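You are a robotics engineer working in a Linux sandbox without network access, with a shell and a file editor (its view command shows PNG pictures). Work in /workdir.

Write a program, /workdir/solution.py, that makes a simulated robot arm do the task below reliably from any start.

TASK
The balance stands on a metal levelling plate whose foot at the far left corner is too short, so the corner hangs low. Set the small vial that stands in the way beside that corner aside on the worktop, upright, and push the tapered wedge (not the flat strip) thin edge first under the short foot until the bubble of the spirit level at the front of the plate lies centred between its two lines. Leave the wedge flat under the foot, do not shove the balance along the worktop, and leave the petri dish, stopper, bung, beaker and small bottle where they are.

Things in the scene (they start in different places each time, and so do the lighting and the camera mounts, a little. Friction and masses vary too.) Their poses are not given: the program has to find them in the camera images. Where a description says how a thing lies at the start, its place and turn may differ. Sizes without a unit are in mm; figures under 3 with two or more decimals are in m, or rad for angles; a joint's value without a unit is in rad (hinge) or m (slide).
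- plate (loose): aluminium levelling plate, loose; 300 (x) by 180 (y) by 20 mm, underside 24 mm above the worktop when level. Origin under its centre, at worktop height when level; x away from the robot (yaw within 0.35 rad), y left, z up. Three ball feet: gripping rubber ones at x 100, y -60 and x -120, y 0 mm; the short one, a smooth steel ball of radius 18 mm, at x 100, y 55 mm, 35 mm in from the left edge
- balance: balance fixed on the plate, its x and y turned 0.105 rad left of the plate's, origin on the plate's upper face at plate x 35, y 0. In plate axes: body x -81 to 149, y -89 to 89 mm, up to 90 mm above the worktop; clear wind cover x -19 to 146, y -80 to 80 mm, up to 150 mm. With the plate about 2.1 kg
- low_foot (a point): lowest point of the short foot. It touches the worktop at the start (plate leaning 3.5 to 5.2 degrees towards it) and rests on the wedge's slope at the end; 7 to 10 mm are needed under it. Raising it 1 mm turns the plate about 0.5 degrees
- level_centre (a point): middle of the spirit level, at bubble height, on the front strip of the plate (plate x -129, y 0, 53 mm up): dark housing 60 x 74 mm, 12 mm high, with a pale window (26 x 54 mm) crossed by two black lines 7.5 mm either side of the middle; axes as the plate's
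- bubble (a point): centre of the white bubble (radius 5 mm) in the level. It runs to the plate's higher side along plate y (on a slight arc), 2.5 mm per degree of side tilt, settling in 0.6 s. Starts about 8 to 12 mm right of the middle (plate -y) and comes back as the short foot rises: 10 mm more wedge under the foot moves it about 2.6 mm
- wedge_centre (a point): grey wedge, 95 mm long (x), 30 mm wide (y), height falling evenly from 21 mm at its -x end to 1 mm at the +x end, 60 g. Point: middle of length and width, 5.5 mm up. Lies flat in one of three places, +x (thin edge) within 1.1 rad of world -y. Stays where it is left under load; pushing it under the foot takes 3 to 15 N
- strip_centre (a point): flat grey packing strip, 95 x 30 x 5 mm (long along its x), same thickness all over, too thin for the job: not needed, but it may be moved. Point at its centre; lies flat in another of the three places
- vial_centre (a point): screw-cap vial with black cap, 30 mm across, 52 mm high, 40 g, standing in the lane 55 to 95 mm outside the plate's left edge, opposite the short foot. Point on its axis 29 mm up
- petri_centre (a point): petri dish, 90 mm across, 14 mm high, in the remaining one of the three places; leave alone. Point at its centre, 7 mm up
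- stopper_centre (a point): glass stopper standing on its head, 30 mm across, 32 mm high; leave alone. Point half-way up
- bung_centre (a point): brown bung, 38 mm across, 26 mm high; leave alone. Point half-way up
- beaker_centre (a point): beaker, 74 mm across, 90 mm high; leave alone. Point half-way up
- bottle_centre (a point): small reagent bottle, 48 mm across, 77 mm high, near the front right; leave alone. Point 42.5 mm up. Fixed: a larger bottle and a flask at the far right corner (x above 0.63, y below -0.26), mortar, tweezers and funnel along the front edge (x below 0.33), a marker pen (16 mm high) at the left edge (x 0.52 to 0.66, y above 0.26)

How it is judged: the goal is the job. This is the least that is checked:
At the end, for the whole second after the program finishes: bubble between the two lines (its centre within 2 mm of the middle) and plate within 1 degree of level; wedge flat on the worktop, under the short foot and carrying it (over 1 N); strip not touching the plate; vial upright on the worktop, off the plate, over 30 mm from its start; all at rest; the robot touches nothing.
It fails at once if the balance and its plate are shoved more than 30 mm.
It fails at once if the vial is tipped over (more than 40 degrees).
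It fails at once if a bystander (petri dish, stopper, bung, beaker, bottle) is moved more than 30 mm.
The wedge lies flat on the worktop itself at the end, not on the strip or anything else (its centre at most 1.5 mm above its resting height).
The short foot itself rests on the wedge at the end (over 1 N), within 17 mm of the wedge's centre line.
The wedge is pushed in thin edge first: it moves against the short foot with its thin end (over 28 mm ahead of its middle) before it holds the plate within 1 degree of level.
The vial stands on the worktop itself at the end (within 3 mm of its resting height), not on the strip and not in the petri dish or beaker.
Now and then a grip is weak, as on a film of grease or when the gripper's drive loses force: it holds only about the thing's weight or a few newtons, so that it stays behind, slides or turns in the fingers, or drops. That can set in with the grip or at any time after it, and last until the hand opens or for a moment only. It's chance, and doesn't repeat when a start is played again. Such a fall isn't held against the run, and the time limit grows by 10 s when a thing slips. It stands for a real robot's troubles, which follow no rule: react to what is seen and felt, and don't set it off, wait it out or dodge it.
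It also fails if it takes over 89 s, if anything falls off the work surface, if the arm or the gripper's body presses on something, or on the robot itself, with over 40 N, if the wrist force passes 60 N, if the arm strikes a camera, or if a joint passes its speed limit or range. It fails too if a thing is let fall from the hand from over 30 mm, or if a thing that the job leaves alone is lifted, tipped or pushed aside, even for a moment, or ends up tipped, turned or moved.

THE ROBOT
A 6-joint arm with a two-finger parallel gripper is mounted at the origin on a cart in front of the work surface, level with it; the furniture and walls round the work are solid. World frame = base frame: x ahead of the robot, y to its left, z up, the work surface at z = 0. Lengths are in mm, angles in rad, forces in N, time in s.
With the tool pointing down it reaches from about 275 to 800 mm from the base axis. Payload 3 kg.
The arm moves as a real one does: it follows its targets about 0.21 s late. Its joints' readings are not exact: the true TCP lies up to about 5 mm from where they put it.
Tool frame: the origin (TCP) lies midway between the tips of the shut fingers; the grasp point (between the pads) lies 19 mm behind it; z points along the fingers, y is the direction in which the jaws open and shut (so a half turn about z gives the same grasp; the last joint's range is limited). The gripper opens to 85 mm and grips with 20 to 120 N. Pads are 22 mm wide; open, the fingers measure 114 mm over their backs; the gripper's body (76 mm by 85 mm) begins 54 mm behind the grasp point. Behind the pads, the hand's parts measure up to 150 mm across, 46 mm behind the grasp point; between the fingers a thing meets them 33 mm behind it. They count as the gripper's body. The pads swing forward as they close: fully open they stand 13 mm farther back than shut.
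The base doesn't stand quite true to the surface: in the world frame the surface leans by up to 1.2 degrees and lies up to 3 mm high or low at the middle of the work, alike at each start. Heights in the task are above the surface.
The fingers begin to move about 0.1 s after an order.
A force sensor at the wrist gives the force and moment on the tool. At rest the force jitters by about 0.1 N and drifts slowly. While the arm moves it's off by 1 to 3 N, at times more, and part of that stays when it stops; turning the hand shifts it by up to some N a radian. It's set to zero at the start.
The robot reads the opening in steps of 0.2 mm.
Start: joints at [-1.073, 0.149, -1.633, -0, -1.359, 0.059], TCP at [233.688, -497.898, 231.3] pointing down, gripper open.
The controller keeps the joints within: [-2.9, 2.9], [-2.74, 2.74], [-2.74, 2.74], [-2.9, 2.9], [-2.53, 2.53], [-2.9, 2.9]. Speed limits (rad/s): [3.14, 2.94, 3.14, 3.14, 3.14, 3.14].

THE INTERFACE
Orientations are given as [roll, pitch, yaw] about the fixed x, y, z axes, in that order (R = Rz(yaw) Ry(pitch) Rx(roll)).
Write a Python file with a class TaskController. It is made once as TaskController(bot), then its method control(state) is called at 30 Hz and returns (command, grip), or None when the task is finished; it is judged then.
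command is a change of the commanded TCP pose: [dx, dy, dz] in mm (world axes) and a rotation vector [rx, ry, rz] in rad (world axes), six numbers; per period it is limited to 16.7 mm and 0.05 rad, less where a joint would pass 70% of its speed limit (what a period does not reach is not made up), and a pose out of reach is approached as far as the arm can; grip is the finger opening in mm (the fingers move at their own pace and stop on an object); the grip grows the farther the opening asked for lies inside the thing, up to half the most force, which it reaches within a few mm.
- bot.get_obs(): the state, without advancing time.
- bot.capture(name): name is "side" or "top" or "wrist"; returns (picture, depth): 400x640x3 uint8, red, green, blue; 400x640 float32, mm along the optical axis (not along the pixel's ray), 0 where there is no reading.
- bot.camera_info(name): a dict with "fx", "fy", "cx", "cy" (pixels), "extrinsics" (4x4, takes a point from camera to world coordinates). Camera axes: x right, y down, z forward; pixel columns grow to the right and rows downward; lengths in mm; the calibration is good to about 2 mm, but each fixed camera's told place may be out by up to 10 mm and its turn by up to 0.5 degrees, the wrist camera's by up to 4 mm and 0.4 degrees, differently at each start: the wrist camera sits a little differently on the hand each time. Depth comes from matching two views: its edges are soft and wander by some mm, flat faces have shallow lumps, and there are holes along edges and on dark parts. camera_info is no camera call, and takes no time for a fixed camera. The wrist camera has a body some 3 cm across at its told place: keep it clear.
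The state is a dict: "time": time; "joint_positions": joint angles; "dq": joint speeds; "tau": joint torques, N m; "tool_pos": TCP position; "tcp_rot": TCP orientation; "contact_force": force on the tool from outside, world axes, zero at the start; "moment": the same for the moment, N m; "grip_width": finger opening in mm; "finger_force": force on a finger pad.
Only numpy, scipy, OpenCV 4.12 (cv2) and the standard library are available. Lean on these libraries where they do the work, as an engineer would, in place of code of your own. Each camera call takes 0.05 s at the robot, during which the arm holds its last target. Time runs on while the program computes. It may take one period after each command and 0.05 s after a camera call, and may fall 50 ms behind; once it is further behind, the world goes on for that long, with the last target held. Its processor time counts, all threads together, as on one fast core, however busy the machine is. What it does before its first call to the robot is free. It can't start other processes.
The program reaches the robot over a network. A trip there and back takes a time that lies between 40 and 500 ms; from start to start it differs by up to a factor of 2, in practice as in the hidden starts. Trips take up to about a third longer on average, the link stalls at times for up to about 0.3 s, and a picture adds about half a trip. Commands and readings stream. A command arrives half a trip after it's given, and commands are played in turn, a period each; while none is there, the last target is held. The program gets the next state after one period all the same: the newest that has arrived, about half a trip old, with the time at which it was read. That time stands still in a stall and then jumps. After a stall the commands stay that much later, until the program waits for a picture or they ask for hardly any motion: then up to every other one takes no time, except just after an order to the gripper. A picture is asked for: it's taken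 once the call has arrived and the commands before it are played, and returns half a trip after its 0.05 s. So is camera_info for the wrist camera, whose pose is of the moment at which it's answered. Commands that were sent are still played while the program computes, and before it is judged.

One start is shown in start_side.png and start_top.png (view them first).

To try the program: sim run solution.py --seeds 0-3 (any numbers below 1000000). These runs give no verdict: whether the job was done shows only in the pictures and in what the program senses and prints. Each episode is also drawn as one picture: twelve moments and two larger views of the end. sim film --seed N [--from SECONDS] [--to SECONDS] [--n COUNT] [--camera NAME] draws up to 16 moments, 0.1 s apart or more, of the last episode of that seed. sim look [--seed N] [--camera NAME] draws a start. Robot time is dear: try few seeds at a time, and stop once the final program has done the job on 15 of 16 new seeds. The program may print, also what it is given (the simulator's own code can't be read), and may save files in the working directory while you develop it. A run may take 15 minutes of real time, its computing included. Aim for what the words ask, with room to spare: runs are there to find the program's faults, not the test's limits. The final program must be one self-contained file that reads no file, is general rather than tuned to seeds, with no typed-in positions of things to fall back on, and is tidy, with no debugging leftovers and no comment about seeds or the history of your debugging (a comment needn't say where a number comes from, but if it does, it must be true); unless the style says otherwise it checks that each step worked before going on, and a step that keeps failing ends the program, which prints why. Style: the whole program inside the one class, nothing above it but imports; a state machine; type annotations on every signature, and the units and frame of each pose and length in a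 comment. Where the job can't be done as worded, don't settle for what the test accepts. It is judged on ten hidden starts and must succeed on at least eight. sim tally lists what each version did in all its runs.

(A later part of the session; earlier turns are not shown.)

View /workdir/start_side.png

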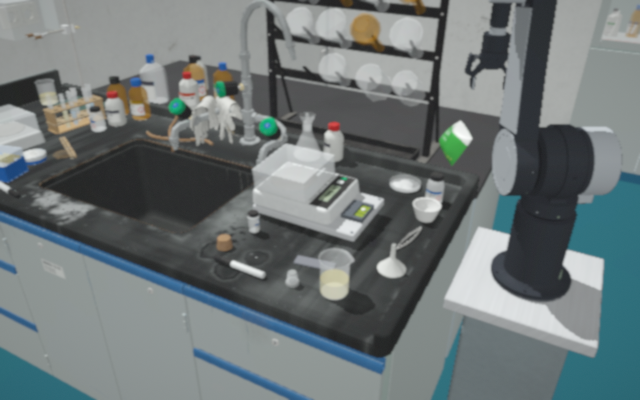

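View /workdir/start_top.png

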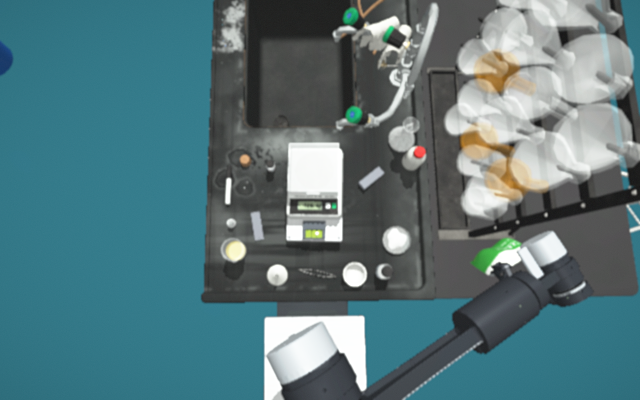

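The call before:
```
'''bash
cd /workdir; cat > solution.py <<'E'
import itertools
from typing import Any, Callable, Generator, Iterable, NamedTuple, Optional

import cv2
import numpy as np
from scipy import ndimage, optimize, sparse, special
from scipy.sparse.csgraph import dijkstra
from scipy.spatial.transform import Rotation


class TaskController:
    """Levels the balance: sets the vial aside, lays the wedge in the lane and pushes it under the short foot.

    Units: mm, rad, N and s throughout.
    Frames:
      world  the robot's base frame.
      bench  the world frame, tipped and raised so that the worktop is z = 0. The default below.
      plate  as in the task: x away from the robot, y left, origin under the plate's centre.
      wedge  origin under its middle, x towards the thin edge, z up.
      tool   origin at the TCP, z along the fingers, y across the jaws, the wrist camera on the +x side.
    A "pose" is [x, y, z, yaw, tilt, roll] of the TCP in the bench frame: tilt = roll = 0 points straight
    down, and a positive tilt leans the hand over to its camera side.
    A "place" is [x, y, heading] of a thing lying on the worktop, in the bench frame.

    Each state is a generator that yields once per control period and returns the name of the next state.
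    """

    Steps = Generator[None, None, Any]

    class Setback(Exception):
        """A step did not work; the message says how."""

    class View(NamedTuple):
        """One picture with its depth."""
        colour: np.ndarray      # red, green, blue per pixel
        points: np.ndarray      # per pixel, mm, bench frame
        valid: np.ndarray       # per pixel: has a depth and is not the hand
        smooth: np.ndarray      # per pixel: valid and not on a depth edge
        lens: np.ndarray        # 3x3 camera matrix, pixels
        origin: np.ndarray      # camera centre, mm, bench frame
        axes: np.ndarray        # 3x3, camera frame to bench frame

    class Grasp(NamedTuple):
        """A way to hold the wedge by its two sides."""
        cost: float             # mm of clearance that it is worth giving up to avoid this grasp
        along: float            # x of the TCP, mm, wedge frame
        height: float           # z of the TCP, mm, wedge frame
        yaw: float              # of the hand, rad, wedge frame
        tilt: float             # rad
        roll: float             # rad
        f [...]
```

            raise self.Setback("the fingers did not close on the thing")
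        self.holding = True

    def _check_hold(self) -> None:
        """Raises a setback if the fingers have closed on nothing, and notes where that happened."""
        if self.holding and self.state["grip_width"] < self.HELD[0]:
            self.holding = False
            if self._off_lane(self.vial) > 66 and self.wedge.any():
                self.wedge_hints[:1] = [self._reading()[:2]]
            raise self.Setback("the thing slipped out of the fingers")

    def _set_down(self, pose: np.ndarray) -> Steps:
        """Lowers what is held until it touches the worktop, which it should at about the given pose."""
        yield from self._settle()
        yield from self._lower(pose[2] - 3.0)

    def _withdraw(self) -> Steps:
        """Lets go of anything that is held and rises to travel height."""
        if self.holding and self.pose[2] > 25:
            yield from self._lower(0.0)
        self.holding = False
        if self.opening == self.PINCH:
            self.opening = self.OPEN
            for _ in range(int(1.5 * self.RATE)):
                yield
                if self.state["grip_width"] > self.OPEN - 6:
                    break
        if self.pose[2] < self.TRAVEL_Z - 10:
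            hover, near = self._approach_poses(self.pose)
            yield from self._move([near], self.BRISK, guarded=False)
            yield from self._move([hover], self.FAST, guarded=False)

    # ------------------------------------------------------------------ cameras

    def _look(self, spot: np.ndarray, yaw: float, fit_worktop: bool = True) -> Steps:
        """Puts the wrist camera over a spot (x, y in mm) with the hand at a yaw, and returns its view."""
        pose = np.array([spot[0], spot[1], self.TRAVEL_Z, yaw, 0.0, 0.0])
        pose[:2] -= self._rotation(pose).apply(self.CAMERA)[:2]
        yield from self._move([pose], self.FAST)
        yield from self._settle()
        pictures = self.bot.capture("wrist")
        self.state = self.bot.get_obs()
        view = self._wrist_view(*pictures)
        if fit_worktop:
            turn, origin = self._fit_worktop(view.points[view.smooth], spot[:2], 200.0)
            self._use_bench((self.bench[0] * turn, self.bench[0].apply(origin) + self.bench[1]))
            view = self._wrist_view(*pictures)
        return view

    def _look_at_lane(self) -> Steps:
        """Returns a view of the plate's left edge and the worktop beside it."""
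        view = yield from self._look(self._from_plate(self.LANE_VIEW), self._lane_yaw())
        self.lane_bench = self.bench
        return view

    def _wrist_view(self, colour: np.ndarray, depth: np.ndarray) -> View:
        """The view in a wrist picture taken at the reported pose."""
        pose = self._reading()
        axes = self._rotation(pose).as_matrix()
        view = self._make_view(colour, depth, self.wrist_lens, pose[:3] + axes @ self.mount[1],
                               axes @ self.mount[0], 14.0)
        scene = ~ndimage.maximum_filter((view.points[..., 2] > pose[2] - 12) & view.valid, 7)
        return view._replace(valid=view.valid & scene, smooth=view.smooth & scene)

    def _make_view(self, colour: np.ndarray, depth: np.ndarray, lens: np.ndarray, origin: np.ndarray,
                   axes: np.ndarray, edge: float) -> View:
        """Turns depth into points; a step of more than `edge` mm between neighbours is a depth edge."""
        rows, columns = np.indices(depth.shape, np.float32)
        rays = np.dstack([columns, rows, np.ones_like(rows)])
        points = cv2.transform(rays * depth[..., None], np.c_[axes @ np.linalg.inv(lens), origin])
        step = cv2.morphologyEx(cv2.medianBlur(depth, 3), cv2.MORPH_GRADIENT, np.ones((3, 3), np.uint8))
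        return self.View(colour, points, depth > 0, (depth > 0) & (step < edge), lens, origin, axes)

    @staticmethod
    def _lens(info: dict) -> np.ndarray:
        """Camera matrix, pixels."""
        return np.array([[info["fx"], 0, info["cx"]], [0, info["fy"], info["cy"]], [0, 0, 1.0]])

    def _calibrate_wrist_camera(self) -> None:
        """Corrects the camera's told place on the hand by where it sees the open pads. Mm, tool frame."""
        info = self.bot.camera_info("wrist")
        frame = np.asarray(info["extrinsics"])
        tool = Rotation.from_euler("xyz", self.state["tcp_rot"]).as_matrix()
        axes, told = tool.T @ frame[:3, :3], tool.T @ (frame[:3, 3] - self.state["tool_pos"])
        self.wrist_lens = self._lens(info)
        view = self._make_view(*self.bot.capture("wrist"), self.wrist_lens, told, axes, np.inf)
        points = view.points[view.valid & (view.points[..., 2] < 40) & (view.points[..., 0] < 30)]
        corners = []
        for side in (1, -1):
            x, y, z = (points * [1, side, 1]).T
            mid_pad = (-45 < z) & (z < -25) & (np.abs(x) < 18)
            face = y[mid_pad & (np.abs(x) < 5) & (np.abs(y - self.state["grip_width"] / 2) < 7)]
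            if len(face) < 30:
                raise self.Setback("the wrist camera does not see the pads")
            face_y = np.percentile(face, 30)
            flank_x = np.median(x[mid_pad & (face_y + 2 < y) & (y < face_y + 5)])
            on_flank = told + (points - told) * ((flank_x - told[0]) / (x - told[0]))[:, None]
            outline = (np.abs(side * on_flank[:, 1] - face_y - 3) < 2) & (np.abs(on_flank[:, 2] + 10) < 20)
            corners.append([flank_x, side * face_y, np.percentile(on_flank[outline, 2], 99)])
        error = np.mean(corners, axis=0) - [self.PAD_HALF_WIDTH, 0, self.PAD_CORNER_Z]
        if not np.all(np.abs(error) < 7):
            raise self.Setback("the wrist camera sees the pads far from where they are")
        self.mount = (axes, told - error)

    # ------------------------------------------------------------------ perception

    def _fit_worktop(self, points: np.ndarray, spot: np.ndarray, radius: float) -> tuple[Rotation, np.ndarray]:
        """Worktop frame (rotation, origin in mm) in the points' frame, from those within a radius of a spot."""
        points = points[::3]
        points = points[(np.linalg.norm(points[:, :2] - spot, axis=1) < radius) & (np.abs(points[:, 2]) < 30)]
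        if len(points) < 500:
            raise self.Setback("too little of the worktop is in view")
        terms = np.c_[points[:, :2], np.ones(len(points))]
        plane = np.array([0, 0, np.median(points[:, 2])])
        for band in (10.0, 5.0, 3.0, 2.0, 1.5, 1.5):
            near = np.abs(points[:, 2] - terms @ plane) < band
            plane = np.linalg.lstsq(terms[near], points[near, 2], rcond=None)[0]
        turn = Rotation.from_rotvec([plane[1], -plane[0], 0])
        return turn, np.r_[spot, plane @ np.r_[spot, 1]] - turn.apply(np.r_[spot, 0])

    def _locate_cover(self, points: np.ndarray) -> None:
        """Places the plate by the flat top of the wind cover."""
        low, high = self.BALANCE[-1]
        top = points[np.abs(points[:, 2] - high[2] + 3) < 13]
        filled = np.zeros(self.MAP_SHAPE, bool)
        filled[self._cell(top)] = True
        labels, _ = ndimage.label(ndimage.binary_opening(ndimage.binary_closing(filled), iterations=2))
        sizes = np.bincount(labels.ravel(), minlength=2)[1:] * self.CELL ** 2
        if sizes.max() < 0.6 * np.prod((high - low)[:2]):
            raise self.Setback("the top camera does not see the balance")
        cover = top[labels[self._cell(top)] == np.argmax(sizes) + 1]
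        centre, _, angle = cv2.minAreaRect(cover[:, :2].astype(np.float32))
        self._set_plate(np.array([0, 0, self._wrap(4 * np.radians(angle)) / 4]))
        offset = self._from_plate(np.r_[(low + high)[:2] / 2, high[2]])[:2]
        self._set_plate(np.r_[centre - offset, self.plate[2]])

    def _fit_left_edge(self, view: View) -> None:
        """Turns and shifts the plate so that its left side lies where it is seen; the level keeps its x."""
        for band in (14.0, 5.0):
            x, y, z = self._to_plate(view.points[view.valid & (np.abs(view.points[..., 2] - 28) < 20)]).T
            side = (np.abs(x) < 135) & (np.abs(y - 90) < band) & (27 < z) & (z < 40)
            if side.sum() < 100:
                raise self.Setback("the plate's left edge is not in view")
            x, y = x[side], y[side]
            dx, dy, x0, y0 = cv2.fitLine(np.c_[x, y].astype(np.float32), cv2.DIST_L1, 0, 0.01, 0.001).ravel()
            level = self._from_plate(np.array([self.LEVEL[0], y0 + (self.LEVEL[0] - x0) * dy / dx - 90, 0]))
            self._set_plate(self.plate + [0, 0, np.arctan(dy / dx)])
            self._set_plate(self.plate + np.r_[(level - self._from_plate(self.LEVEL * [1, 1, 0]))[:2], 0])

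    def _read_level(self, view: View) -> tuple[np.ndarray, float]:
        """The middle of the level (mm, bench frame) and the bubble's offset from it (mm along plate y)."""
        step = 0.4
        x, y = np.meshgrid(np.arange(-45, 45, step), np.arange(-60, 60, step), indexing="ij")
        rays = (self._from_plate(self.LEVEL + np.dstack([x, y, 0 * x])) - view.origin) @ view.axes @ view.lens.T
        pixels = (rays[..., :2] / rays[..., 2:]).astype(np.float32)
        _, green, blue = cv2.split(cv2.remap(view.colour.astype(np.float32) + 1, pixels, None, cv2.INTER_CUBIC))
        green = np.maximum(green, 1)
        whiteness = blue / green                            # about 1 but for the yellow-green window
        labels, _ = ndimage.label(ndimage.binary_closing(whiteness < 0.8, iterations=4))
        sizes = np.bincount(labels.ravel(), minlength=2)[1:] * step ** 2
        window = ndimage.binary_fill_holes(labels == np.argmin(np.abs(sizes - 1300)) + 1)
        if not 1000 < window.sum() * step ** 2 < 1800:
            raise self.Setback("the level's window is not in view")
        window_x, window_y = x[window].mean(), y[window].mean()

        beside_bubble = np.abs(np.abs(x[:, 0] - window_x) - 8.5) < 2
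        shade = np.log(green[beside_bubble]).mean(axis=0)
        ridges = ndimage.gaussian_filter1d(shade, 0.8 / step, order=2)
        middles = window_y + np.arange(-3, 3, 0.05)
        middle = middles[np.argmax(np.interp(middles - 7.5, y[0], ridges) + np.interp(middles + 7.5, y[0], ridges))]

        track = (np.abs(x - window_x) < 8) & (np.abs(y - window_y) < 23)
        bubble = track & (whiteness > np.mean(np.percentile(whiteness[track], [40, 97])))
        if not 40 < bubble.sum() * step ** 2 < 130:
            raise self.Setback("the bubble is not in view")
        return self._from_plate(self.LEVEL + [window_x, middle, 0]), float(y[bubble].mean() - middle)

    def _locate_vial(self, view: View, expected: np.ndarray) -> np.ndarray:
        """The x, y (mm) of the upright vial's cap that is nearest to where it is expected."""
        height = view.points[..., 2]
        labels, _ = ndimage.label(ndimage.binary_closing(view.valid & (height > 40), iterations=2))
        caps = []
        for index, window in enumerate(ndimage.find_objects(labels), 1):
            points = view.points[window][(labels[window] == index) & view.valid[window]]
            if len(points) < 150 or abs(np.percentile(points[:, 2], 90) - self.VIAL_HEIGHT) > 4:
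                continue
            cap = points[points[:, 2] > np.percentile(points[:, 2], 90) - 3, :2]
            centre, radius = cv2.minEnclosingCircle(cap.astype(np.float32))
            if 9 < radius < self.VIAL_RADIUS + 4:
                caps.append(np.array(centre))
        if not caps:
            raise self.Setback("no upright vial is in view")
        return min(caps, key=lambda cap: np.linalg.norm(cap - expected))

    def _wedge_height(self, local: np.ndarray, softness: float) -> np.ndarray:
        """Height (mm) over points x, y of the wedge frame, with the edges blurred by some mm."""
        inside = special.expit((self.WEDGE_HALF - np.abs(local)) / softness).prod(axis=-1)
        return inside * (self.WEDGE_MID_HEIGHT - self.WEDGE_SLOPE * local[..., 0])

    def _match_wedge(self, points: np.ndarray, count: int) -> list[np.ndarray]:
        """Up to so many rough places that fit the wedge's shape, best first. Part of it may be hidden."""
        mean, _, seen = self._raster(points[~self._over_plate(points, 4.0)])
        weight, height = seen.astype(np.float32), np.clip(mean, -10, 30).astype(np.float32)
        offsets = np.moveaxis(np.indices((25, 25)) - 12, 0, -1) * self.CELL
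        headings = np.linspace(-np.pi, np.pi, 32, endpoint=False)
        scores = []
        for heading in headings:
            local = self._to_place(np.array([0, 0, heading]), offsets)
            shape = self._wedge_height(local, 1.5)
            around = np.all(np.abs(local) < self.WEDGE_HALF + 10, axis=-1).astype(float)
            explained = cv2.filter2D(weight, -1, shape ** 2)
            misfit = explained - 2 * cv2.filter2D(height, -1, shape) + cv2.filter2D(height ** 2, -1, around)
            scores.append(explained - 2 * misfit)
        best, which = np.max(scores, axis=0), np.argmax(scores, axis=0)
        peaks = np.argwhere((best == ndimage.maximum_filter(best, 7)) & (best > 100))
        peaks = sorted(map(tuple, peaks), key=lambda peak: -best[peak])
        return [np.r_[self.cells[peak], headings[which[peak]]] for peak in peaks[:count]]

    def _locate_wedge(self, view: View) -> Optional[np.ndarray]:
        """The wedge's place in a wrist view. Its slope tells it from the flat strip."""
        points = view.points[view.smooth & (view.points[..., 2] < 60)]
        points = points[self._in_map(points) & ~self._over_plate(points, 3.0)]
        for place in self._match_wedge(points, 3):
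            near = points[np.all(np.abs(self._to_place(place, points[:, :2])) < self.WEDGE_HALF + 12, axis=1)]
            for softness in (2.0, 0.8):
                place = optimize.least_squares(
                    lambda guess: self._wedge_height(self._to_place(guess, near[:, :2]), softness) - near[:, 2],
                    place, loss="soft_l1", x_scale=[1, 1, 0.02], max_nfev=12).x
            local = self._to_place(place, near[:, :2])
            face = np.all(np.abs(local) < self.WEDGE_HALF - 3, axis=1)
            if face.sum() < 150:
                continue
            slope = -np.polyfit(local[face, 0], near[face, 2], 1)[0]
            misfit = np.median(np.abs(self._wedge_height(local[face], 0.1) - near[face, 2]))
            if abs(slope / self.WEDGE_SLOPE - 1) < 0.4 and misfit < 1.5:
                return place
        return None

    # ------------------------------------------------------------------ map and clearances

    def _in_map(self, points: np.ndarray) -> np.ndarray:
        """Which points (mm) lie over the map."""
        index = (points[:, :2] - self.MAP_LOW) / self.CELL
        return np.all((index >= 0) & (index < self.MAP_SHAPE), axis=1)

    def _cell(self, points: np.ndarray) -> tuple[np.ndarray, ...]:
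        """Map indices of points (mm)."""
        index = ((points[..., :2] - self.MAP_LOW) / self.CELL).astype(int)
        return tuple(np.clip(index, 0, np.subtract(self.MAP_SHAPE, 1)).T)

    def _raster(self, points: np.ndarray) -> tuple[np.ndarray, np.ndarray, np.ndarray]:
        """Per map cell: the mean and the greatest height of the points (mm), and whether there are any."""
        points = points[self._in_map(points)]
        index = np.ravel_multi_index(self._cell(points), self.MAP_SHAPE)
        count = np.bincount(index, minlength=self.heights.size)
        mean = np.bincount(index, points[:, 2], self.heights.size) / np.maximum(count, 1)
        top = np.zeros(self.heights.size)
        np.maximum.at(top, index, points[:, 2].astype(float))
        return mean.reshape(self.MAP_SHAPE), top.reshape(self.MAP_SHAPE), count.reshape(self.MAP_SHAPE) > 0

    def _over_plate(self, points: np.ndarray, margin: float) -> np.ndarray:
        """Which points (mm) lie within the plate's outline grown by a margin (mm)."""
        return np.all(np.abs(self._to_plate(points)[..., :2]) < self.BALANCE[0, 1, :2] + margin, axis=-1)

    def _map_top_view(self, points: np.ndarray) -> None:
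        """Enters the tall things and the overhanging ones."""
        points = points[(points[:, 2] > self.LOW_THING) & ~self._over_plate(points, 14.0)]
        self.heights = self._raster(points[points[:, 2] < self.OVERHANG_Z])[1]
        high = points[(points[:, 2] >= self.OVERHANG_Z) & (points[:, 2] < self.MAP_LAYERS * self.CELL)]
        self.overhang[((high[:, 2] / self.CELL).astype(int), *self._cell(high))] = True
        self.overhang = ndimage.maximum_filter1d(self.overhang, 15, axis=0)

    def _map_wrist_view(self, view: View) -> None:
        """Enters a wrist view: it replaces what is known of low things and adds to the tall ones."""
        points = view.points[view.smooth][::2]
        near = np.linalg.norm(points[:, :2] - view.origin[:2], axis=1) < 280
        mean, top, seen = self._raster(points[near & ~self._over_plate(points, 7.0)])
        top[mean < 3.0] = 0
        self.heights = np.where(seen & (self.heights <= self.LOW_THING), top, np.maximum(self.heights, top))
        self.seen |= seen
        self.bare = np.where(seen, np.abs(mean) < 3.0, self.bare) & (self.heights == 0)

    def _clear_map(self, cells: np.ndarray) -> None:
        """Takes the thing that is about to be moved off the map, and works the gaps out afresh."""
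        self.heights[cells] = 0
        self.seen |= cells
        self.bare |= cells
        for layer in range(self.MAP_LAYERS):
            blocked = self.overhang[layer] | (self.heights > max(0, layer * self.CELL - 6))
            self.gaps[layer] = self._distance_from(blocked)

    def _distance_from(self, blocked: np.ndarray) -> np.ndarray:
        """Per map cell, mm to the nearest blocked one."""
        return np.minimum(cv2.distanceTransform(np.uint8(~blocked), cv2.DIST_L2, 5), 100) * self.CELL - self.CELL

    def _gap_to_things(self, points: np.ndarray) -> float:
        """Least distance (mm) from the points to anything but the balance and the worktop."""
        layer = np.clip((points[:, 2] / self.CELL).astype(int), 0, self.MAP_LAYERS - 1)
        return float(self.gaps[(layer, *self._cell(points))].min())

    def _clearance(self, points: np.ndarray) -> float:
        """Least distance (mm) from the points to anything but the worktop; negative inside the balance."""
        local = self._to_plate(points[points[:, 2] < 190])[:, None]
        beyond = np.maximum(self.BALANCE[:, 0] - local, local - self.BALANCE[:, 1])
        distance = np.linalg.norm(np.maximum(beyond, 0), axis=-1) + np.minimum(beyond.max(axis=-1), 0)
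        return min(float(distance.min(initial=np.inf)), self._gap_to_things(points))

    def _approach_clearance(self, pose: np.ndarray, opening: float, needed: float) -> float:
        """Least clearance (mm) of the hand on its way to a pose. Stops early once it is less than needed."""
        hover, near = self._approach_poses(pose)
        least = np.inf
        for step in (pose, near, *np.linspace(near, hover, 4)[1:]):
            least = min(least, self._clearance(self._placed(self.hands[opening], step)))
            if least < needed:
                break
        return least

    @staticmethod
    def _box_points(low: Iterable[float], high: Iterable[float], spacing: float) -> np.ndarray:
        """Points on the faces of a box with the given corners, at most `spacing` mm apart."""
        lines = [np.linspace(a, b, int(np.ceil((b - a) / spacing)) + 1) for a, b in zip(low, high)]
        points = np.array(list(itertools.product(*lines)))
        return points[np.any((points == points[0]) | (points == points[-1]), axis=1)]

    def _hand_points(self, opening: float) -> np.ndarray:
        """Points (mm, tool frame) on a hull of the hand, its camera and the wrist, at a finger opening."""
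        half, back = opening / 2, 13 * (opening / 85) ** 3
        links = max(62.0, 52 + opening / 4)
        return np.vstack([
            self._box_points((-11, half, -42 - back), (11, half + 14, -back), 11),
            self._box_points((-11, -half - 14, -42 - back), (11, -half, -back), 11),
            self._box_points((-15, -half - 34, -64), (15, half + 34, -42 - back), 15),
            self._box_points((-20, -links, -110), (20, links, -62), 20),
            self._box_points((-38, -43, -165), (38, 43, -73), 19),
            self._box_points((38, -10, -180), self.CAMERA + 20, 20),
            self._box_points((-45, -45, -370), (45, 45, -165), 30)])

    def _wedge_points(self, place: np.ndarray) -> np.ndarray:
        """Points (mm) on the wedge's underside."""
        local = np.array(list(itertools.product(np.linspace(-1, 1, 9), (-1, 0, 1)))) * self.WEDGE_HALF
        return Rotation.from_euler("z", place[2]).apply(np.c_[local, np.zeros(len(local))]) + [*place[:2], 0]

    def _loaded_hand(self, grasp: Grasp) -> np.ndarray:
        """Points (mm, tool frame) on the hand and on the wedge in it."""
        pose = self._grasp_pose(grasp, np.zeros(3))
        wedge = self._rotation(pose).inv().apply(self._wedge_points(np.zeros(3)) - pose[:3])
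        return np.vstack([self.hands[30.0], wedge])

    # ------------------------------------------------------------------ planning

    def _plan_vial(self) -> tuple[np.ndarray, np.ndarray]:
        """Poses to take and to leave the vial. It travels across the jaws if it can: the pads then steady it."""
        room = self._distance_from(~self.bare)
        options = []
        for bearing, distance in itertools.product(np.arange(-1.8, 1.81, 0.15), range(30, 211, 15)):
            way = self._direction(self._lane_yaw() + bearing)
            line = self.vial + np.linspace(0, distance, 12)[:, None] * way
            across_jaws = abs(bearing) - np.pi / 2
            turn = np.clip(across_jaws, -0.6, 0.6)
            margin = min(room[self._cell(line)].min() - self.VIAL_RADIUS, self._off_lane(line[-1]) - 72,
                         room[self._cell(line[-1])] - self.VIAL_RADIUS - 6, self.AMPLE)
            from_wedge = min((np.linalg.norm(line[-1] - hint) for hint in self.wedge_hints), default=np.inf)
            cost = distance / 60 + 10 * abs(across_jaws - turn) + max(0, 115 - from_wedge) / 8
            yaw = self._lane_yaw() + np.sign(bearing) * turn
            options.append((margin - cost, margin, cost, yaw, line))
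        best, best_score = None, -np.inf
        for bound, margin, cost, yaw, line in sorted(options, key=lambda option: -option[0]):
            if bound <= best_score:
                break
            tips = line - 6 * self._direction(yaw)          # the leaning pads then lie across the vial's axis
            poses = [np.array([*tip, 15.0, yaw, self.LEAN_AWAY, 0.0]) for tip in tips]
            if margin < 1 or not (self._reachable(poses[0]) and self._reachable(poses[-1])):
                continue
            margin = min(margin, *(self._approach_clearance(poses[i], self.OPEN_VIAL, 3) for i in (0, -1)),
                         *(self._clearance(self._placed(self.hands[30.0], pose)) for pose in poses[2:-1:2]))
            if margin >= 1 and margin - cost > best_score:
                best, best_score = (poses[0], poses[-1]), margin - cost
        if best is None:
            raise self.Setback("there is no free spot for the vial")
        return best

    def _list_grasps(self) -> list[Grasp]:
        """The grasps in which the pads cover enough of the wedge's sides, best first."""
        pad = np.array(list(itertools.product(np.arange(-10.5, 11), (-15, 15), np.arange(-0.5, -30, -1))))
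        grasps = []
        for along, yaw, tilt, roll in itertools.product(
                (-44, -36, -28, -19, -8, 4, 14, 22, 28), (np.pi, 0.0), np.arange(-5, 6) * 0.15, (0, -0.25, 0.25)):
            turn = self._rotation(np.array([0, 0, 0, yaw, tilt, roll]))
            for gap in (3.0, 1.0):                          # mm under the fingers' lowest corner
                height = gap + self.PAD_HALF_WIDTH * abs(np.sin(tilt)) + 23 * abs(np.sin(roll))
                x, _, z = (turn.apply(pad) + [along, 0, height]).T
                covered = (np.abs(x) < self.WEDGE_HALF[0]) & (z < self.WEDGE_MID_HEIGHT - self.WEDGE_SLOPE * x)
                area = min(covered[pad[:, 1] > 0].sum(), covered[pad[:, 1] < 0].sum())     # mm^2 on each pad
                if area >= (80 if gap > 1 else 15):
                    lever = abs(x[covered].mean() - self.WEDGE_MASS_X)
                    cost = 4 * abs(tilt) + 12 * abs(roll) + lever / 8 + 60 / area + (yaw == 0)
                    grasps.append(self.Grasp(cost, along, height, yaw, tilt, roll, gap > 1 and roll == 0))
                    break
        return sorted(grasps)

    def _grasp_pose(self, grasp: Grasp, place: np.ndarray) -> np.ndarray:
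        """The pose that holds a wedge lying at a place."""
        tip = place[:2] + grasp.along * self._direction(place[2])
        return np.array([*tip, grasp.height, self._wrap(place[2] + grasp.yaw), grasp.tilt, grasp.roll])

    def _plan_lift(self, pose: np.ndarray, load: np.ndarray) -> tuple[np.ndarray, float]:
        """Where to slide from a pose, away from the plate, so as to be free upwards; and the clearance there."""
        outward, best, best_room = self._outward(pose), pose, -np.inf
        for distance in range(0, 111, 10):
            spot = pose if distance == 0 else pose + np.r_[distance * outward, 0, 0, 0, 0]
            points = self._placed(load, spot)
            things = self._gap_to_things(points)
            if distance > 0 and (things < 5 or not self._reachable(spot)):
                break
            room = min(self._clearance(points + [0, 0, lift]) for lift in (28, 60, 100))
            if room > best_room + 1:
                best, best_room = spot, room
            if room > 20:
                break
        return best, best_room

    def _plan_lane(self, grasp: Grasp) -> Optional[tuple[np.ndarray, np.ndarray, np.ndarray, float]]:
        """For a grasp: the poses to come down and to let go in the lane, the wedge's place, the clearance."""
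        load, best = self._loaded_hand(grasp), None
        for short_of_foot in range(18, 130, 8):             # mm from the thin edge to the foot
            middle = self._foot() + (short_of_foot + self.WEDGE_HALF[0]) * self._direction(self._lane_yaw())
            place = np.r_[middle, self._lane_yaw() - np.pi]
            put = self._grasp_pose(grasp, place)
            pusher = self._placed(self.hands[self.PUSH_OPENING], self._pushed(self._push_pose(place), -7))
            room = min(self._approach_clearance(put, self.OPEN, 5), self._gap_to_things(pusher))
            if room >= 5 and self._reachable(put):
                entry, lift_room = self._plan_lift(put, load)
                if best is None or min(room, lift_room) > best[-1]:
                    best = entry, put, place, min(room, lift_room)
                if best[-1] >= self.AMPLE:
                    break
        return best

    def _plan_trip(self) -> Optional[tuple[Grasp, tuple[np.ndarray, ...], np.ndarray]]:
        """A grasp that takes the wedge straight to the lane, its poses (take, lift, come down, let go) and the
        wedge's new place."""
        best, best_score = None, -np.inf
        for grasp in self.grasps:
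            if self.AMPLE - grasp.cost <= best_score:
                break
            pick = self._grasp_pose(grasp, self.wedge)
            needed = max(6.0, best_score + grasp.cost)
            if not grasp.firm or (room := self._approach_clearance(pick, self.OPEN, needed)) < needed:
                continue
            lane = self._plan_lane(grasp) if self._reachable(pick) else None
            if lane is not None:
                lift, lift_room = self._plan_lift(pick, self._loaded_hand(grasp))
                room = min(room, lift_room, lane[-1], self.AMPLE)
                if room >= needed:
                    best, best_score = (grasp, (pick, lift, lane[0], lane[1]), lane[2]), room - grasp.cost
        return best

    def _plan_drag(self) -> tuple[list[np.ndarray], np.ndarray]:
        """Poses that drag the wedge to where a plain upright grasp takes it to the lane, and its new place."""
        options = []
        for grasp in self.grasps:
            pick = self._grasp_pose(grasp, self.wedge)
            room = self._approach_clearance(pick, self.OPEN, 1.0)
            if room >= 1.0 and self._reachable(pick):
                options.append((grasp.cost / 2 - min(room, 10.0), grasp))
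                if room >= 10 and len(options) >= 8:
                    break
        upright = [grasp for grasp in self.grasps if grasp.firm and grasp.tilt == 0 and -20 < grasp.along < 0]
        upright = [grasp for grasp in upright if self._plan_lane(grasp) is not None]
        outward = self._outward(self.wedge)
        moves = sorted(itertools.product(range(20, 121, 20), (0, -35, 35, -70, 70), (0, -0.5, 0.5, -1.0, 1.0)),
                       key=lambda move: move[0] + abs(move[1]) + 50 * abs(move[2]))
        for wanted, (_, grasp) in itertools.product((self.AMPLE, 0.0, -20.0), sorted(options)[:3]):
            pick, load = self._grasp_pose(grasp, self.wedge), self._loaded_hand(grasp)
            least = min(4.0, self._gap_to_things(self._placed(load, pick)))
            for out, aside, turn in moves:
                drawn = self.wedge + np.r_[out * outward, 0]
                end = drawn + [-aside * outward[1], aside * outward[0], turn]
                if self._clearance(self._wedge_points(drawn) + [0, 0, 35]) < 5 and (aside or turn):
                    continue
                again = (self._grasp_pose(other, end) for other in upright)
                if not any(self._approach_clearance(pose, self.OPEN, wanted) >= wanted and self._reachable(pose)
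                           for pose in again):
                    continue
                poses = [pick, self._grasp_pose(grasp, drawn), self._grasp_pose(grasp, end)]
                poses[2][3] = pick[3] + turn
                way = np.vstack([np.linspace(poses[0], poses[1], 5)[1:], np.linspace(poses[1], poses[2], 5)[1:]])
                if (all(self._gap_to_things(self._placed(load, pose)) >= least for pose in way)
                        and all(self._clearance(self._placed(self.hands[30.0], pose)) >= least for pose in way)
                        and self._approach_clearance(poses[2], self.OPEN, 4) >= 4 and self._reachable(poses[2])):
                    return poses, end
        raise self.Setback("the wedge lies where the hand cannot get at it")

    def _plan_route(self, start: np.ndarray, goal: np.ndarray, load: np.ndarray) -> np.ndarray:
        """Poses from over the start to over the goal that keep the load low and over bare worktop if they can,
        so that a wedge that slips lands flat and in the open."""
        ground = np.where(self.seen, self.heights, np.maximum(self.heights, 16.0))
        for low, high in self.BALANCE:
            local = self._to_plate(np.dstack([self.cells, np.full(self.MAP_SHAPE, high[2])]))[..., :2]
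            inside = np.all((low[:2] < local) & (local < high[:2]), axis=-1)
            ground[inside] = np.maximum(ground[inside], high[2])
        ground, cells = ndimage.maximum_filter(ground, 7)[::2, ::2], self.cells[::2, ::2]

        # Least TCP height over each cell for each of some yaws, and what a step through there costs.
        yaws = np.linspace(start[3], goal[3], int(abs(goal[3] - start[3]) / 0.3) + 2)
        floors = []
        for yaw in yaws:
            points = self._placed(load[load[:, 2] > -170], np.r_[0, 0, 0, yaw, start[4:]])
            index = np.round(points[:, :2] / (2 * self.CELL)).astype(int)
            reach = np.abs(index).max()
            underside = np.full((2 * reach + 1,) * 2, 1e3)
            np.minimum.at(underside, tuple((index + reach).T), points[:, 2])
            floors.append(14 - ndimage.grey_erosion(-ground, footprint=underside < 1e3, structure=-underside))
        floors = np.array(floors)
        last_joint = np.arctan2(cells[..., 1], cells[..., 0]) + 0.06 - yaws[:, None, None]
        awkward = (np.abs(last_joint) > self.LAST_JOINT_LIMIT) | (cells[..., 0] < 330) | (cells[..., 1] < -290)
        toll = 1 + (floors - floors.min()) / 20 + 100 * awkward

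        nodes = np.arange(toll.size).reshape(toll.shape)
        inner = nodes[:, 1:-1, 1:-1].ravel()
        links = [(inner, inner + i * toll.shape[2] + j, np.hypot(i, j))
                 for i, j in itertools.product((-1, 0, 1), repeat=2) if i or j]
        links.append((nodes[:-1].ravel(), nodes[1:].ravel(), 2.0))
        graph = sparse.csr_matrix((np.concatenate([toll.ravel()[to] * length for _, to, length in links]),
                                   (np.concatenate([link[0] for link in links]),
                                    np.concatenate([link[1] for link in links]))), shape=(toll.size,) * 2)
        first, last = (nodes[(layer, *np.array(self._cell(pose)) // 2)] for layer, pose in ((0, start), (-1, goal)))
        before = dijkstra(graph, indices=first, return_predecessors=True)[1]
        chain = [last]
        while chain[-1] != first:
            chain.append(before[chain[-1]])
        layer, i, j = np.unravel_index(chain[::-1], toll.shape)
        route = np.c_[cells[i, j], ndimage.maximum_filter1d(floors[layer, i, j], 7), yaws[layer],
                      np.tile(start[4:], (len(i), 1))]
        route = ndimage.gaussian_filter1d(route, 1.5, axis=0, mode="nearest")
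        return np.array([self._raised(start, route[0, 2] - start[2]), *route[1:-1],
                         self._raised(goal, route[-1, 2] - goal[2])])

    def _reachable(self, pose: np.ndarray) -> bool:
        """Whether the arm takes up a pose with its elbow bent and its wrist joints well inside their ranges."""
        hand = self._rotation(pose).as_matrix()
        wrist_axis = np.array([0.0, 1.0, 0.0])
        for _ in range(3):
            x, y, z = pose[:3] - self.WRIST_TO_TCP * hand[:, 2] - self.WRIST_Y * wrist_axis - [0, 0, self.SHOULDER_Z]
            span = np.sqrt(x * x + y * y + z * z)
            if not 300 < span < self.UPPER_ARM + self.FOREARM - 10:
                return False
            base = np.arctan2(y, x) - np.arcsin(self.SHOULDER_Y / np.hypot(x, y))
            bend = np.arccos((self.FOREARM ** 2 + span ** 2 - self.UPPER_ARM ** 2) / (2 * self.FOREARM * span))
            forearm = Rotation.from_euler("ZY", [base, np.arctan2(np.hypot(x, y), z) + bend]).as_matrix()
            twist, pitch, spin = Rotation.from_matrix(forearm.T @ hand).as_euler("ZYZ")
            wrist_axis = forearm @ [-np.sin(twist), np.cos(twist), 0]
        return abs(twist) < 1.5 and 0.4 < pitch < 2.2 and abs(self._wrap(spin - np.pi)) < self.LAST_JOINT_LIMIT

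    # ------------------------------------------------------------------ geometry

    def _set_plate(self, place: np.ndarray) -> None:
        """Sets the plate's place, and its frame as it leans about the line through the rubber feet."""
        hinge = self.RUBBER_FEET[1] - self.RUBBER_FEET[0]
        lean = Rotation.from_rotvec(self.lean * hinge / np.linalg.norm(hinge))
        yaw = Rotation.from_euler("z", place[2])
        origin = yaw.apply(self.RUBBER_FEET[0] - lean.apply(self.RUBBER_FEET[0])) + [*place[:2], 0]
        self.plate, self.plate_frame = place, ((yaw * lean).as_matrix(), origin)

    def _update_lean(self) -> None:
        """Takes the plate's lean from the bubble: the short foot stands 111 mm from the rubber feet's line."""
        self.lean = -self.bubble / self.BUBBLE_PER_LIFT / 111.0
        self._set_plate(self.plate)

    def _from_plate(self, points: np.ndarray) -> np.ndarray:
        """Plate frame to bench frame, mm."""
        return points @ self.plate_frame[0].T + self.plate_frame[1]

    def _to_plate(self, points: np.ndarray) -> np.ndarray:
        """Bench frame to plate frame, mm."""
        return (points - self.plate_frame[1]) @ self.plate_frame[0]

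    def _to_place(self, place: np.ndarray, spots: np.ndarray) -> np.ndarray:
        """Spots (x, y in mm) in the frame of a place."""
        cos, sin = self._direction(place[2])
        return (spots - place[:2]) @ np.array([[cos, -sin], [sin, cos]])

    def _lane_yaw(self) -> float:
        """Direction (rad) of the lane, from the short foot outwards."""
        return self.plate[2] + np.pi / 2

    def _foot(self) -> np.ndarray:
        """The x, y (mm) of the short foot once the plate is level."""
        return self.plate[:2] + Rotation.from_euler("z", self.plate[2]).apply(self.SHORT_FOOT)[:2]

    def _off_lane(self, spot: np.ndarray) -> float:
        """Distance (mm) of a spot from the lane's centre line, as far out as the hand works on it."""
        out, aside = self._to_place(np.r_[self._foot(), self._lane_yaw()], spot)
        return float(np.hypot(aside, max(0.0, out - 190)))

    def _outward(self, spot: np.ndarray) -> np.ndarray:
        """Unit vector x, y out of that side of the plate (left, right or front) which a spot (mm) lies at."""
        x, y = self._to_place(self.plate, spot[:2])
        return self._direction(self.plate[2] + (np.pi if -x - 150 > abs(y) - 90 else np.copysign(np.pi / 2, y)))

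    def _thick_end(self, place: np.ndarray) -> np.ndarray:
        """The x, y (mm) of the middle of the thick end of a wedge at a place."""
        return place[:2] - self.WEDGE_HALF[0] * self._direction(place[2])

    def _wedge_aims_at_foot(self) -> bool:
        """Whether the wedge lies in the lane, thin edge first and in line with the short foot."""
        ahead, aside = self._to_place(self.wedge, self._foot())
        skew = self._wrap(self.wedge[2] + np.pi - self._lane_yaw())
        return 0 < ahead < 190 and abs(aside) < max(6.0, 0.08 * ahead) and abs(skew) < 0.2

    def _push_pose(self, place: np.ndarray) -> np.ndarray:
        """The pose at which the fingertips meet the thick end of a wedge at a place, aimed at the short foot."""
        dx, dy = self._thick_end(place) - self._foot()
        yaw = np.arctan2(dy, dx)
        tip = self._thick_end(place) + self.PAD_HALF_WIDTH * np.cos(self.LEAN_AWAY) * self._direction(yaw)
        return np.array([*tip, 4.0 + self.PAD_HALF_WIDTH * np.sin(self.LEAN_AWAY), yaw, self.LEAN_AWAY, 0.0])

    def _pushed(self, pose: np.ndarray, distance: float) -> np.ndarray:
        """A pushing pose moved towards the foot by a distance in mm."""
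        return pose - np.r_[distance * self._direction(pose[3]), 0, 0, 0, 0]

    def _travel_to_level(self) -> float:
        """How much farther in (mm) the wedge must go to centre the bubble."""
        return -self.bubble / self.BUBBLE_PER_LIFT / self.WEDGE_SLOPE

    def _approach_poses(self, pose: np.ndarray) -> tuple[np.ndarray, np.ndarray]:
        """The upright pose at travel height and the pose 45 mm back along the fingers that lead to a pose."""
        fingers = self._rotation(pose).apply([0, 0, 1])
        hover = np.r_[pose[:2] - 130 * fingers[:2], self.TRAVEL_Z, pose[3], 0, 0]
        return hover, pose - np.r_[45 * fingers, 0, 0, 0]

    def _placed(self, points: np.ndarray, pose: np.ndarray) -> np.ndarray:
        """Tool frame to bench frame (mm) at a pose."""
        return points @ self._rotation(pose).as_matrix().T + pose[:3]

    @staticmethod
    def _rotation(pose: np.ndarray) -> Rotation:
        """Tool frame to bench frame."""
        return Rotation.from_euler("xyz", [np.pi + pose[5], pose[4], pose[3]])

    @staticmethod
    def _raised(pose: np.ndarray, height: float) -> np.ndarray:
        """A pose raised by a height in mm."""
        return pose + [0, 0, height, 0, 0, 0]

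    @staticmethod
    def _direction(angle: float) -> np.ndarray:
        """Unit vector x, y at an angle in rad."""
        return np.array([np.cos(angle), np.sin(angle)])

    @staticmethod
    def _wrap(angle: float) -> float:
        """The same angle between -pi and pi."""
        return (angle + np.pi) % (2 * np.pi) - np.pi
E
sed -i 's/hold = self._unwind(self._pushed(self.pushed_to, 12) + \[0, 0, 1.0, 0, 0.15, 0\])/hold = self._pushed(self.pushed_to, 12) + [0, 0, 1.0, 0, 0.15, 0]/' solution.py
cat > dev/off.py <<'E'
import sys,glob,pickle,time,numpy as np,cv2
sys.path.insert(0,'/workdir')
from solution import TaskController as TC
np.set_printoptions(precision=2,suppress=True,linewidth=200)
class Bot:
    def __init__(s,d): s.d=d
    def capture(s,n): return s.d[n][0]
    def camera_info(s,n): return s.d[n][1]
def surveyed(seed):
    d=pickle.load(open(f'/workdir/data/t/{seed}.pkl','rb'));c=TC(Bot(d));c.state=d['st'];c._restart_from_reading()
    for _ in c._survey():pass
    return c
if __name__=='__main__':
  for seed in sorted(int(f.split('/')[-1][:-4]) for f in glob.glob('/workdir/data/t/*.pkl')):
    t=time.process_time();c=surveyed(seed);t1=time.process_time()
    m=c._match_wedge(c.top_points,1)
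    print(seed,c.plate,c.mount[1],m,[c._to_place(c.plate,p[:2]) for p in m],round(t1-t,2))
    if not m: continue
    c._map_top_view(c.top_points);c.wedge=m[0];c.seen[:]=True
    c._clear_map((np.linalg.norm(c.cells-c._from_plate(np.array([100,165,0]))[:2],axis=-1)<45)|np.all(np.abs(c._to_place(m[0],c.cells))<c.WEDGE_HALF+9,axis=-1))
    t=time.process_time();trip=c._plan_trip();t1=time.process_time()
    if trip:
        g,ps,end=trip;r=c._plan_route(ps[1],ps[2],c._loaded_hand(g))
        print('    trip',np.array(g),'slide',np.linalg.norm(ps[0]-ps[1]).round(),np.linalg.norm(ps[2]-ps[3]).round(),c._to_place(c.plate,end[:2]),'zmax',r[:,2].max().round(),len(r),round(t1-t,2),round(time.process_time()-t1,2))
    else:
        try: ps,end=c._plan_drag();print('    drag',ps[0],end-c.wedge,c._approach_clearance(ps[0],c.OPEN,0),end=' ')
        except TC.Setback as e: print('    FAIL',e,end=' ')
        print(round(t1-t,2),round(time.process_time()-t1,2))
E
cd dev; OMP_NUM_THREADS=1 OPENBLAS_NUM_THREADS=1 python3 off.py
```

```text
3 [ 552.61 -121.53   -0.01] [  71.9    12.18 -142.21] [array([517.5 ,  82.5 ,  -1.37])] [array([-38.16, 203.49])] 0.96
    trip [  0.89 -19.     3.     3.14   0.     0.     1.  ] slide 0.0 40.0 [100.  128.5] zmax 17.0 16 0.02 0.02
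4 [551.09  26.77  -0.21] [  71.41   12.43 -146.86] [array([ 687.5 , -172.5 ,   -0.79])] [array([ 175.32, -166.07])] 0.73
    drag [ 674.06 -159.06    6.69   -0.79    0.      0.25] [ -8.42 -39.1    0.  ] 10.0 0.07 0.23
5 [585.34 -41.68  -0.15] [  69.43   11.58 -145.83] [array([527.5, 142.5,  -0.2])] [array([-84.59, 173.53])] 0.95
    trip [  0.89 -19.     3.     3.14   0.     0.     1.  ] slide 0.0 40.0 [100.  128.5] zmax 106.0 29 0.04 0.15
6 [564.89 -91.5   -0.08] [  72.31   11.22 -140.69] [array([477.5 , 117.5 ,  -0.79])] [array([-104.18,  201.15])] 0.91
    trip [  0.89 -19.     3.     3.14   0.     0.     1.  ] slide 0.0 40.0 [100.  128.5] zmax 106.0 26 0.03 0.04
7 [570.32  16.89  -0.18] [  72.04   13.57 -142.05] [array([517.5 , 147.5 ,  -1.77])] [array([-74.9 , 119.33])] 0.85
    trip [  1.7  -19.     4.64   3.14   0.15   0.     1.  ] slide 50.0 50.0 [100.  120.5] zmax 41.0 20 0.03 0.02
8 [543.64 -32.     0.15] [  72.78   13.84 -142.49] [array([ 577.5 , -257.5 ,   -1.96])] [array([   0.72, -228.03])] 0.89
    trip [  0.89 -19.     3.     3.14   0.     0.     1.  ] slide 0.0 40.0 [100.  128.5] zmax 106.0 77 0.03 0.03
9 [569.74 -42.9    0.17] [  72.1    10.87 -142.6 ] [array([ 527.5 , -202.5 ,   -1.18])] [array([ -68.95, -150.01])] 0.89
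    trip [ 1.8  -8.    4.64  3.14 -0.15  0.    1.  ] slide 10.0 10.0 [100.  160.5] zmax 50.0 69 0.08 0.02
10 [ 564.71 -134.94   -0.22] [  74.36   14.82 -145.66] [array([447.5 , 312.5 ,   2.95])] [array([-213.5 ,  410.31])] 0.95
    trip [  0.89 -19.     3.     3.14   0.     0.     1.  ] slide 0.0 40.0 [100.  128.5] zmax 17.0 35 0.02 0.07
11 [550.88 -53.33  -0.26] [  75.27   11.47 -144.95] [array([467.5 , 142.5 ,  -2.55])] [array([-131.3 ,  167.51])] 0.7
    trip [  0.89 -19.     3.     3.14   0.     0.     1.  ] slide 0.0 40.0 [100.  128.5] zmax 17.0 25 0.03 0.03
12 [558.26  11.87  -0.21] [  70.46   12.56 -141.27] [array([ 482.5 , -252.5 ,   -1.77])] [array([ -18.67, -274.38])] 0.82
    trip [  0.89 -19.     3.     3.14   0.     0.     1.  ] slide 0.0 40.0 [100.  128.5] zmax 58.0 75 0.03 0.02
13 [580.93 -92.02  -0.16] [  72.18   10.48 -141.77] [array([472.5 , 197.5 ,  -1.57])] [array([-153.4 ,  268.42])] 0.87
    trip [  0.89 -19.     3.     3.14   0.     0.     1.  ] slide 0.0 40.0 [100.  128.5] zmax 106.0 26 0.03 0.02
14 [557.66 -53.95   0.19] [  73.86   11.36 -143.14] [array([ 392.5 , -237.5 ,   -0.98])] [array([-197.32, -148.44])] 0.92
    trip [2.53 4.   3.   3.14 0.   0.   1.  ] slide 30.0 10.0 [100.  152.5] zmax 106.0 64 0.11 0.03
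15 [ 533.73 -103.4    -0.24] [  71.35   16.04 -141.1 ] [array([ 527.5, -217.5,   -0.2])] [array([  21.32, -112.26])] 0.95
    FAIL the wedge lies where the hand cannot get at it 0.08 0.29
17 [ 538.83 -127.25   -0.12] [  69.55   13.11 -140.9 ] [array([467.5, 157.5,   0. ])] [array([-104.32,  274.39])] 0.76
    trip [  0.89 -19.     3.     3.14   0.     0.     1.  ] slide 0.0 40.0 [100.  128.5] zmax 106.0 40 0.04 0.13
18 [559.57 -66.07  -0.24] [  74.3    11.91 -141.11] [array([482.5 , 122.5 ,  -1.18])] [array([-119.89,  164.7 ])] 0.82
    trip [  0.89 -19.     3.     3.14   0.     0.     1.  ] slide 0.0 40.0 [100.  128.5] zmax 17.0 27 0.03 0.03
19 [570.12 -85.97  -0.23] [  72.97   14.42 -143.31] [array([757.5 , 232.5 ,  -0.98])] [array([111.44, 352.3 ])] 0.65
    trip [  0.89 -19.     3.     3.14   0.     0.     1.  ] slide 0.0 40.0 [100.  128.5] zmax 17.0 21 0.02 0.03
21 [568.56 -86.88  -0.24] [  70.8    12.53 -142.98] [array([ 427.5 , -192.5 ,   -2.36])] [array([-112.57, -135.58])] 0.75
    trip [ 2.62 -8.    6.25  3.14 -0.3   0.    1.  ] slide 30.0 0.0 [100.  184.5] zmax 64.0 64 0.11 0.03
26 [ 547.33 -104.4     0.14] [  75.     13.14 -142.94] [array([612.5, 292.5,   0. ])] [array([118.97, 384.21])] 0.69
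    trip [  0.89 -19.     3.     3.14   0.     0.     1.  ] slide 10.0 40.0 [100.  128.5] zmax 17.0 39 0.03 0.11
28 [539.51 -16.8   -0.25] [  70.63   14.22 -145.65] [array([ 672.5 , -172.5 ,   -2.16])] [array([ 167.16, -118.27])] 0.73
    drag [ 664.72 -184.14    2.64    0.98   -0.15    0.  ] [ -9.83 -38.77   0.  ] 8.782553933226723 0.07 0.82
37 [547.45  16.18  -0.26] [  73.35   13.45 -146.17] [array([ 687.5 , -187.5 ,   -1.18])] [array([ 187.92, -160.57])] 0.66
    trip [ 4.41  4.    6.25  0.   -0.3   0.    1.  ] slide 20.0 10.0 [100.  152.5] zmax 169.0 93 0.33 0.03
38 [532.37 -90.41   0.04] [  73.96   11.68 -142.87] [array([397.5 , 177.5 ,  -0.98])] [array([-122.7,  273.7])] 0.76
    trip [  0.89 -19.     3.     3.14   0.     0.     1.  ] slide 0.0 40.0 [100.  128.5] zmax 17.0 27 0.03 0.03
41 [ 551.29 -122.83    0.17] [  69.92   12.62 -141.15] [array([437.5 , 192.5 ,  -1.77])] [array([-57.74, 330.23])] 0.8
    trip [  0.89 -19.     3.     3.14   0.     0.     1.  ] slide 0.0 40.0 [100.  128.5] zmax 106.0 21 0.03 0.03
48 [574.78 -32.72   0.11] [  68.87   14.82 -145.12] [array([ 472.5 , -182.5 ,   -1.18])] [array([-118.69, -137.14])] 0.89
    trip [ 3.39  4.    4.64  3.14 -0.15  0.    1.  ] slide 30.0 0.0 [100.  168.5] zmax 61.0 65 0.25 0.02
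52 [536.4    0.47  -0.31] [  74.82   12.7  -147.07] [array([ 477.5 , -262.5 ,   -2.75])] [array([  23.91, -268.42])] 0.67
    trip [  0.89 -19.     3.     3.14   0.     0.     1.  ] slide 40.0 40.0 [100.  128.5] zmax 166.0 86 0.03 0.03
55 [566.79 -55.58  -0.19] [  69.67   13.31 -141.15] [array([427.5 , 142.5 ,  -2.36])] [array([-174.92,  167.45])] 0.82
    trip [  0.89 -19.     3.     3.14   0.     0.     1.  ] slide 0.0 40.0 [100.  128.5] zmax 106.0 30 0.03 0.03
56 [ 552.7  -119.36    0.16] [  69.77   11.31 -145.5 ] [array([ 602.5 , -252.5 ,   -1.96])] [array([  27.81, -139.4 ])] 0.8
    FAIL the wedge lies where the hand cannot get at it 0.12 2.0
57 [581.29 -66.89  -0.08] [  69.97   12.66 -140.76] [array([ 522.5 , -272.5 ,   -0.79])] [array([ -41.98, -209.69])] 0.59
    trip [  0.89 -19.     3.     3.14   0.     0.     1.  ] slide 0.0 40.0 [100.  128.5] zmax 46.0 74 0.03 0.03
61 [542.07 -90.51   0.09] [  73.87   14.41 -144.67] [array([482.5 ,  87.5 ,  -1.18])] [array([-43.84, 182.52])] 0.74
    trip [  0.89 -19.     3.     3.14   0.     0.     1.  ] slide 0.0 40.0 [100.  128.5] zmax 17.0 18 0.03 0.03
```

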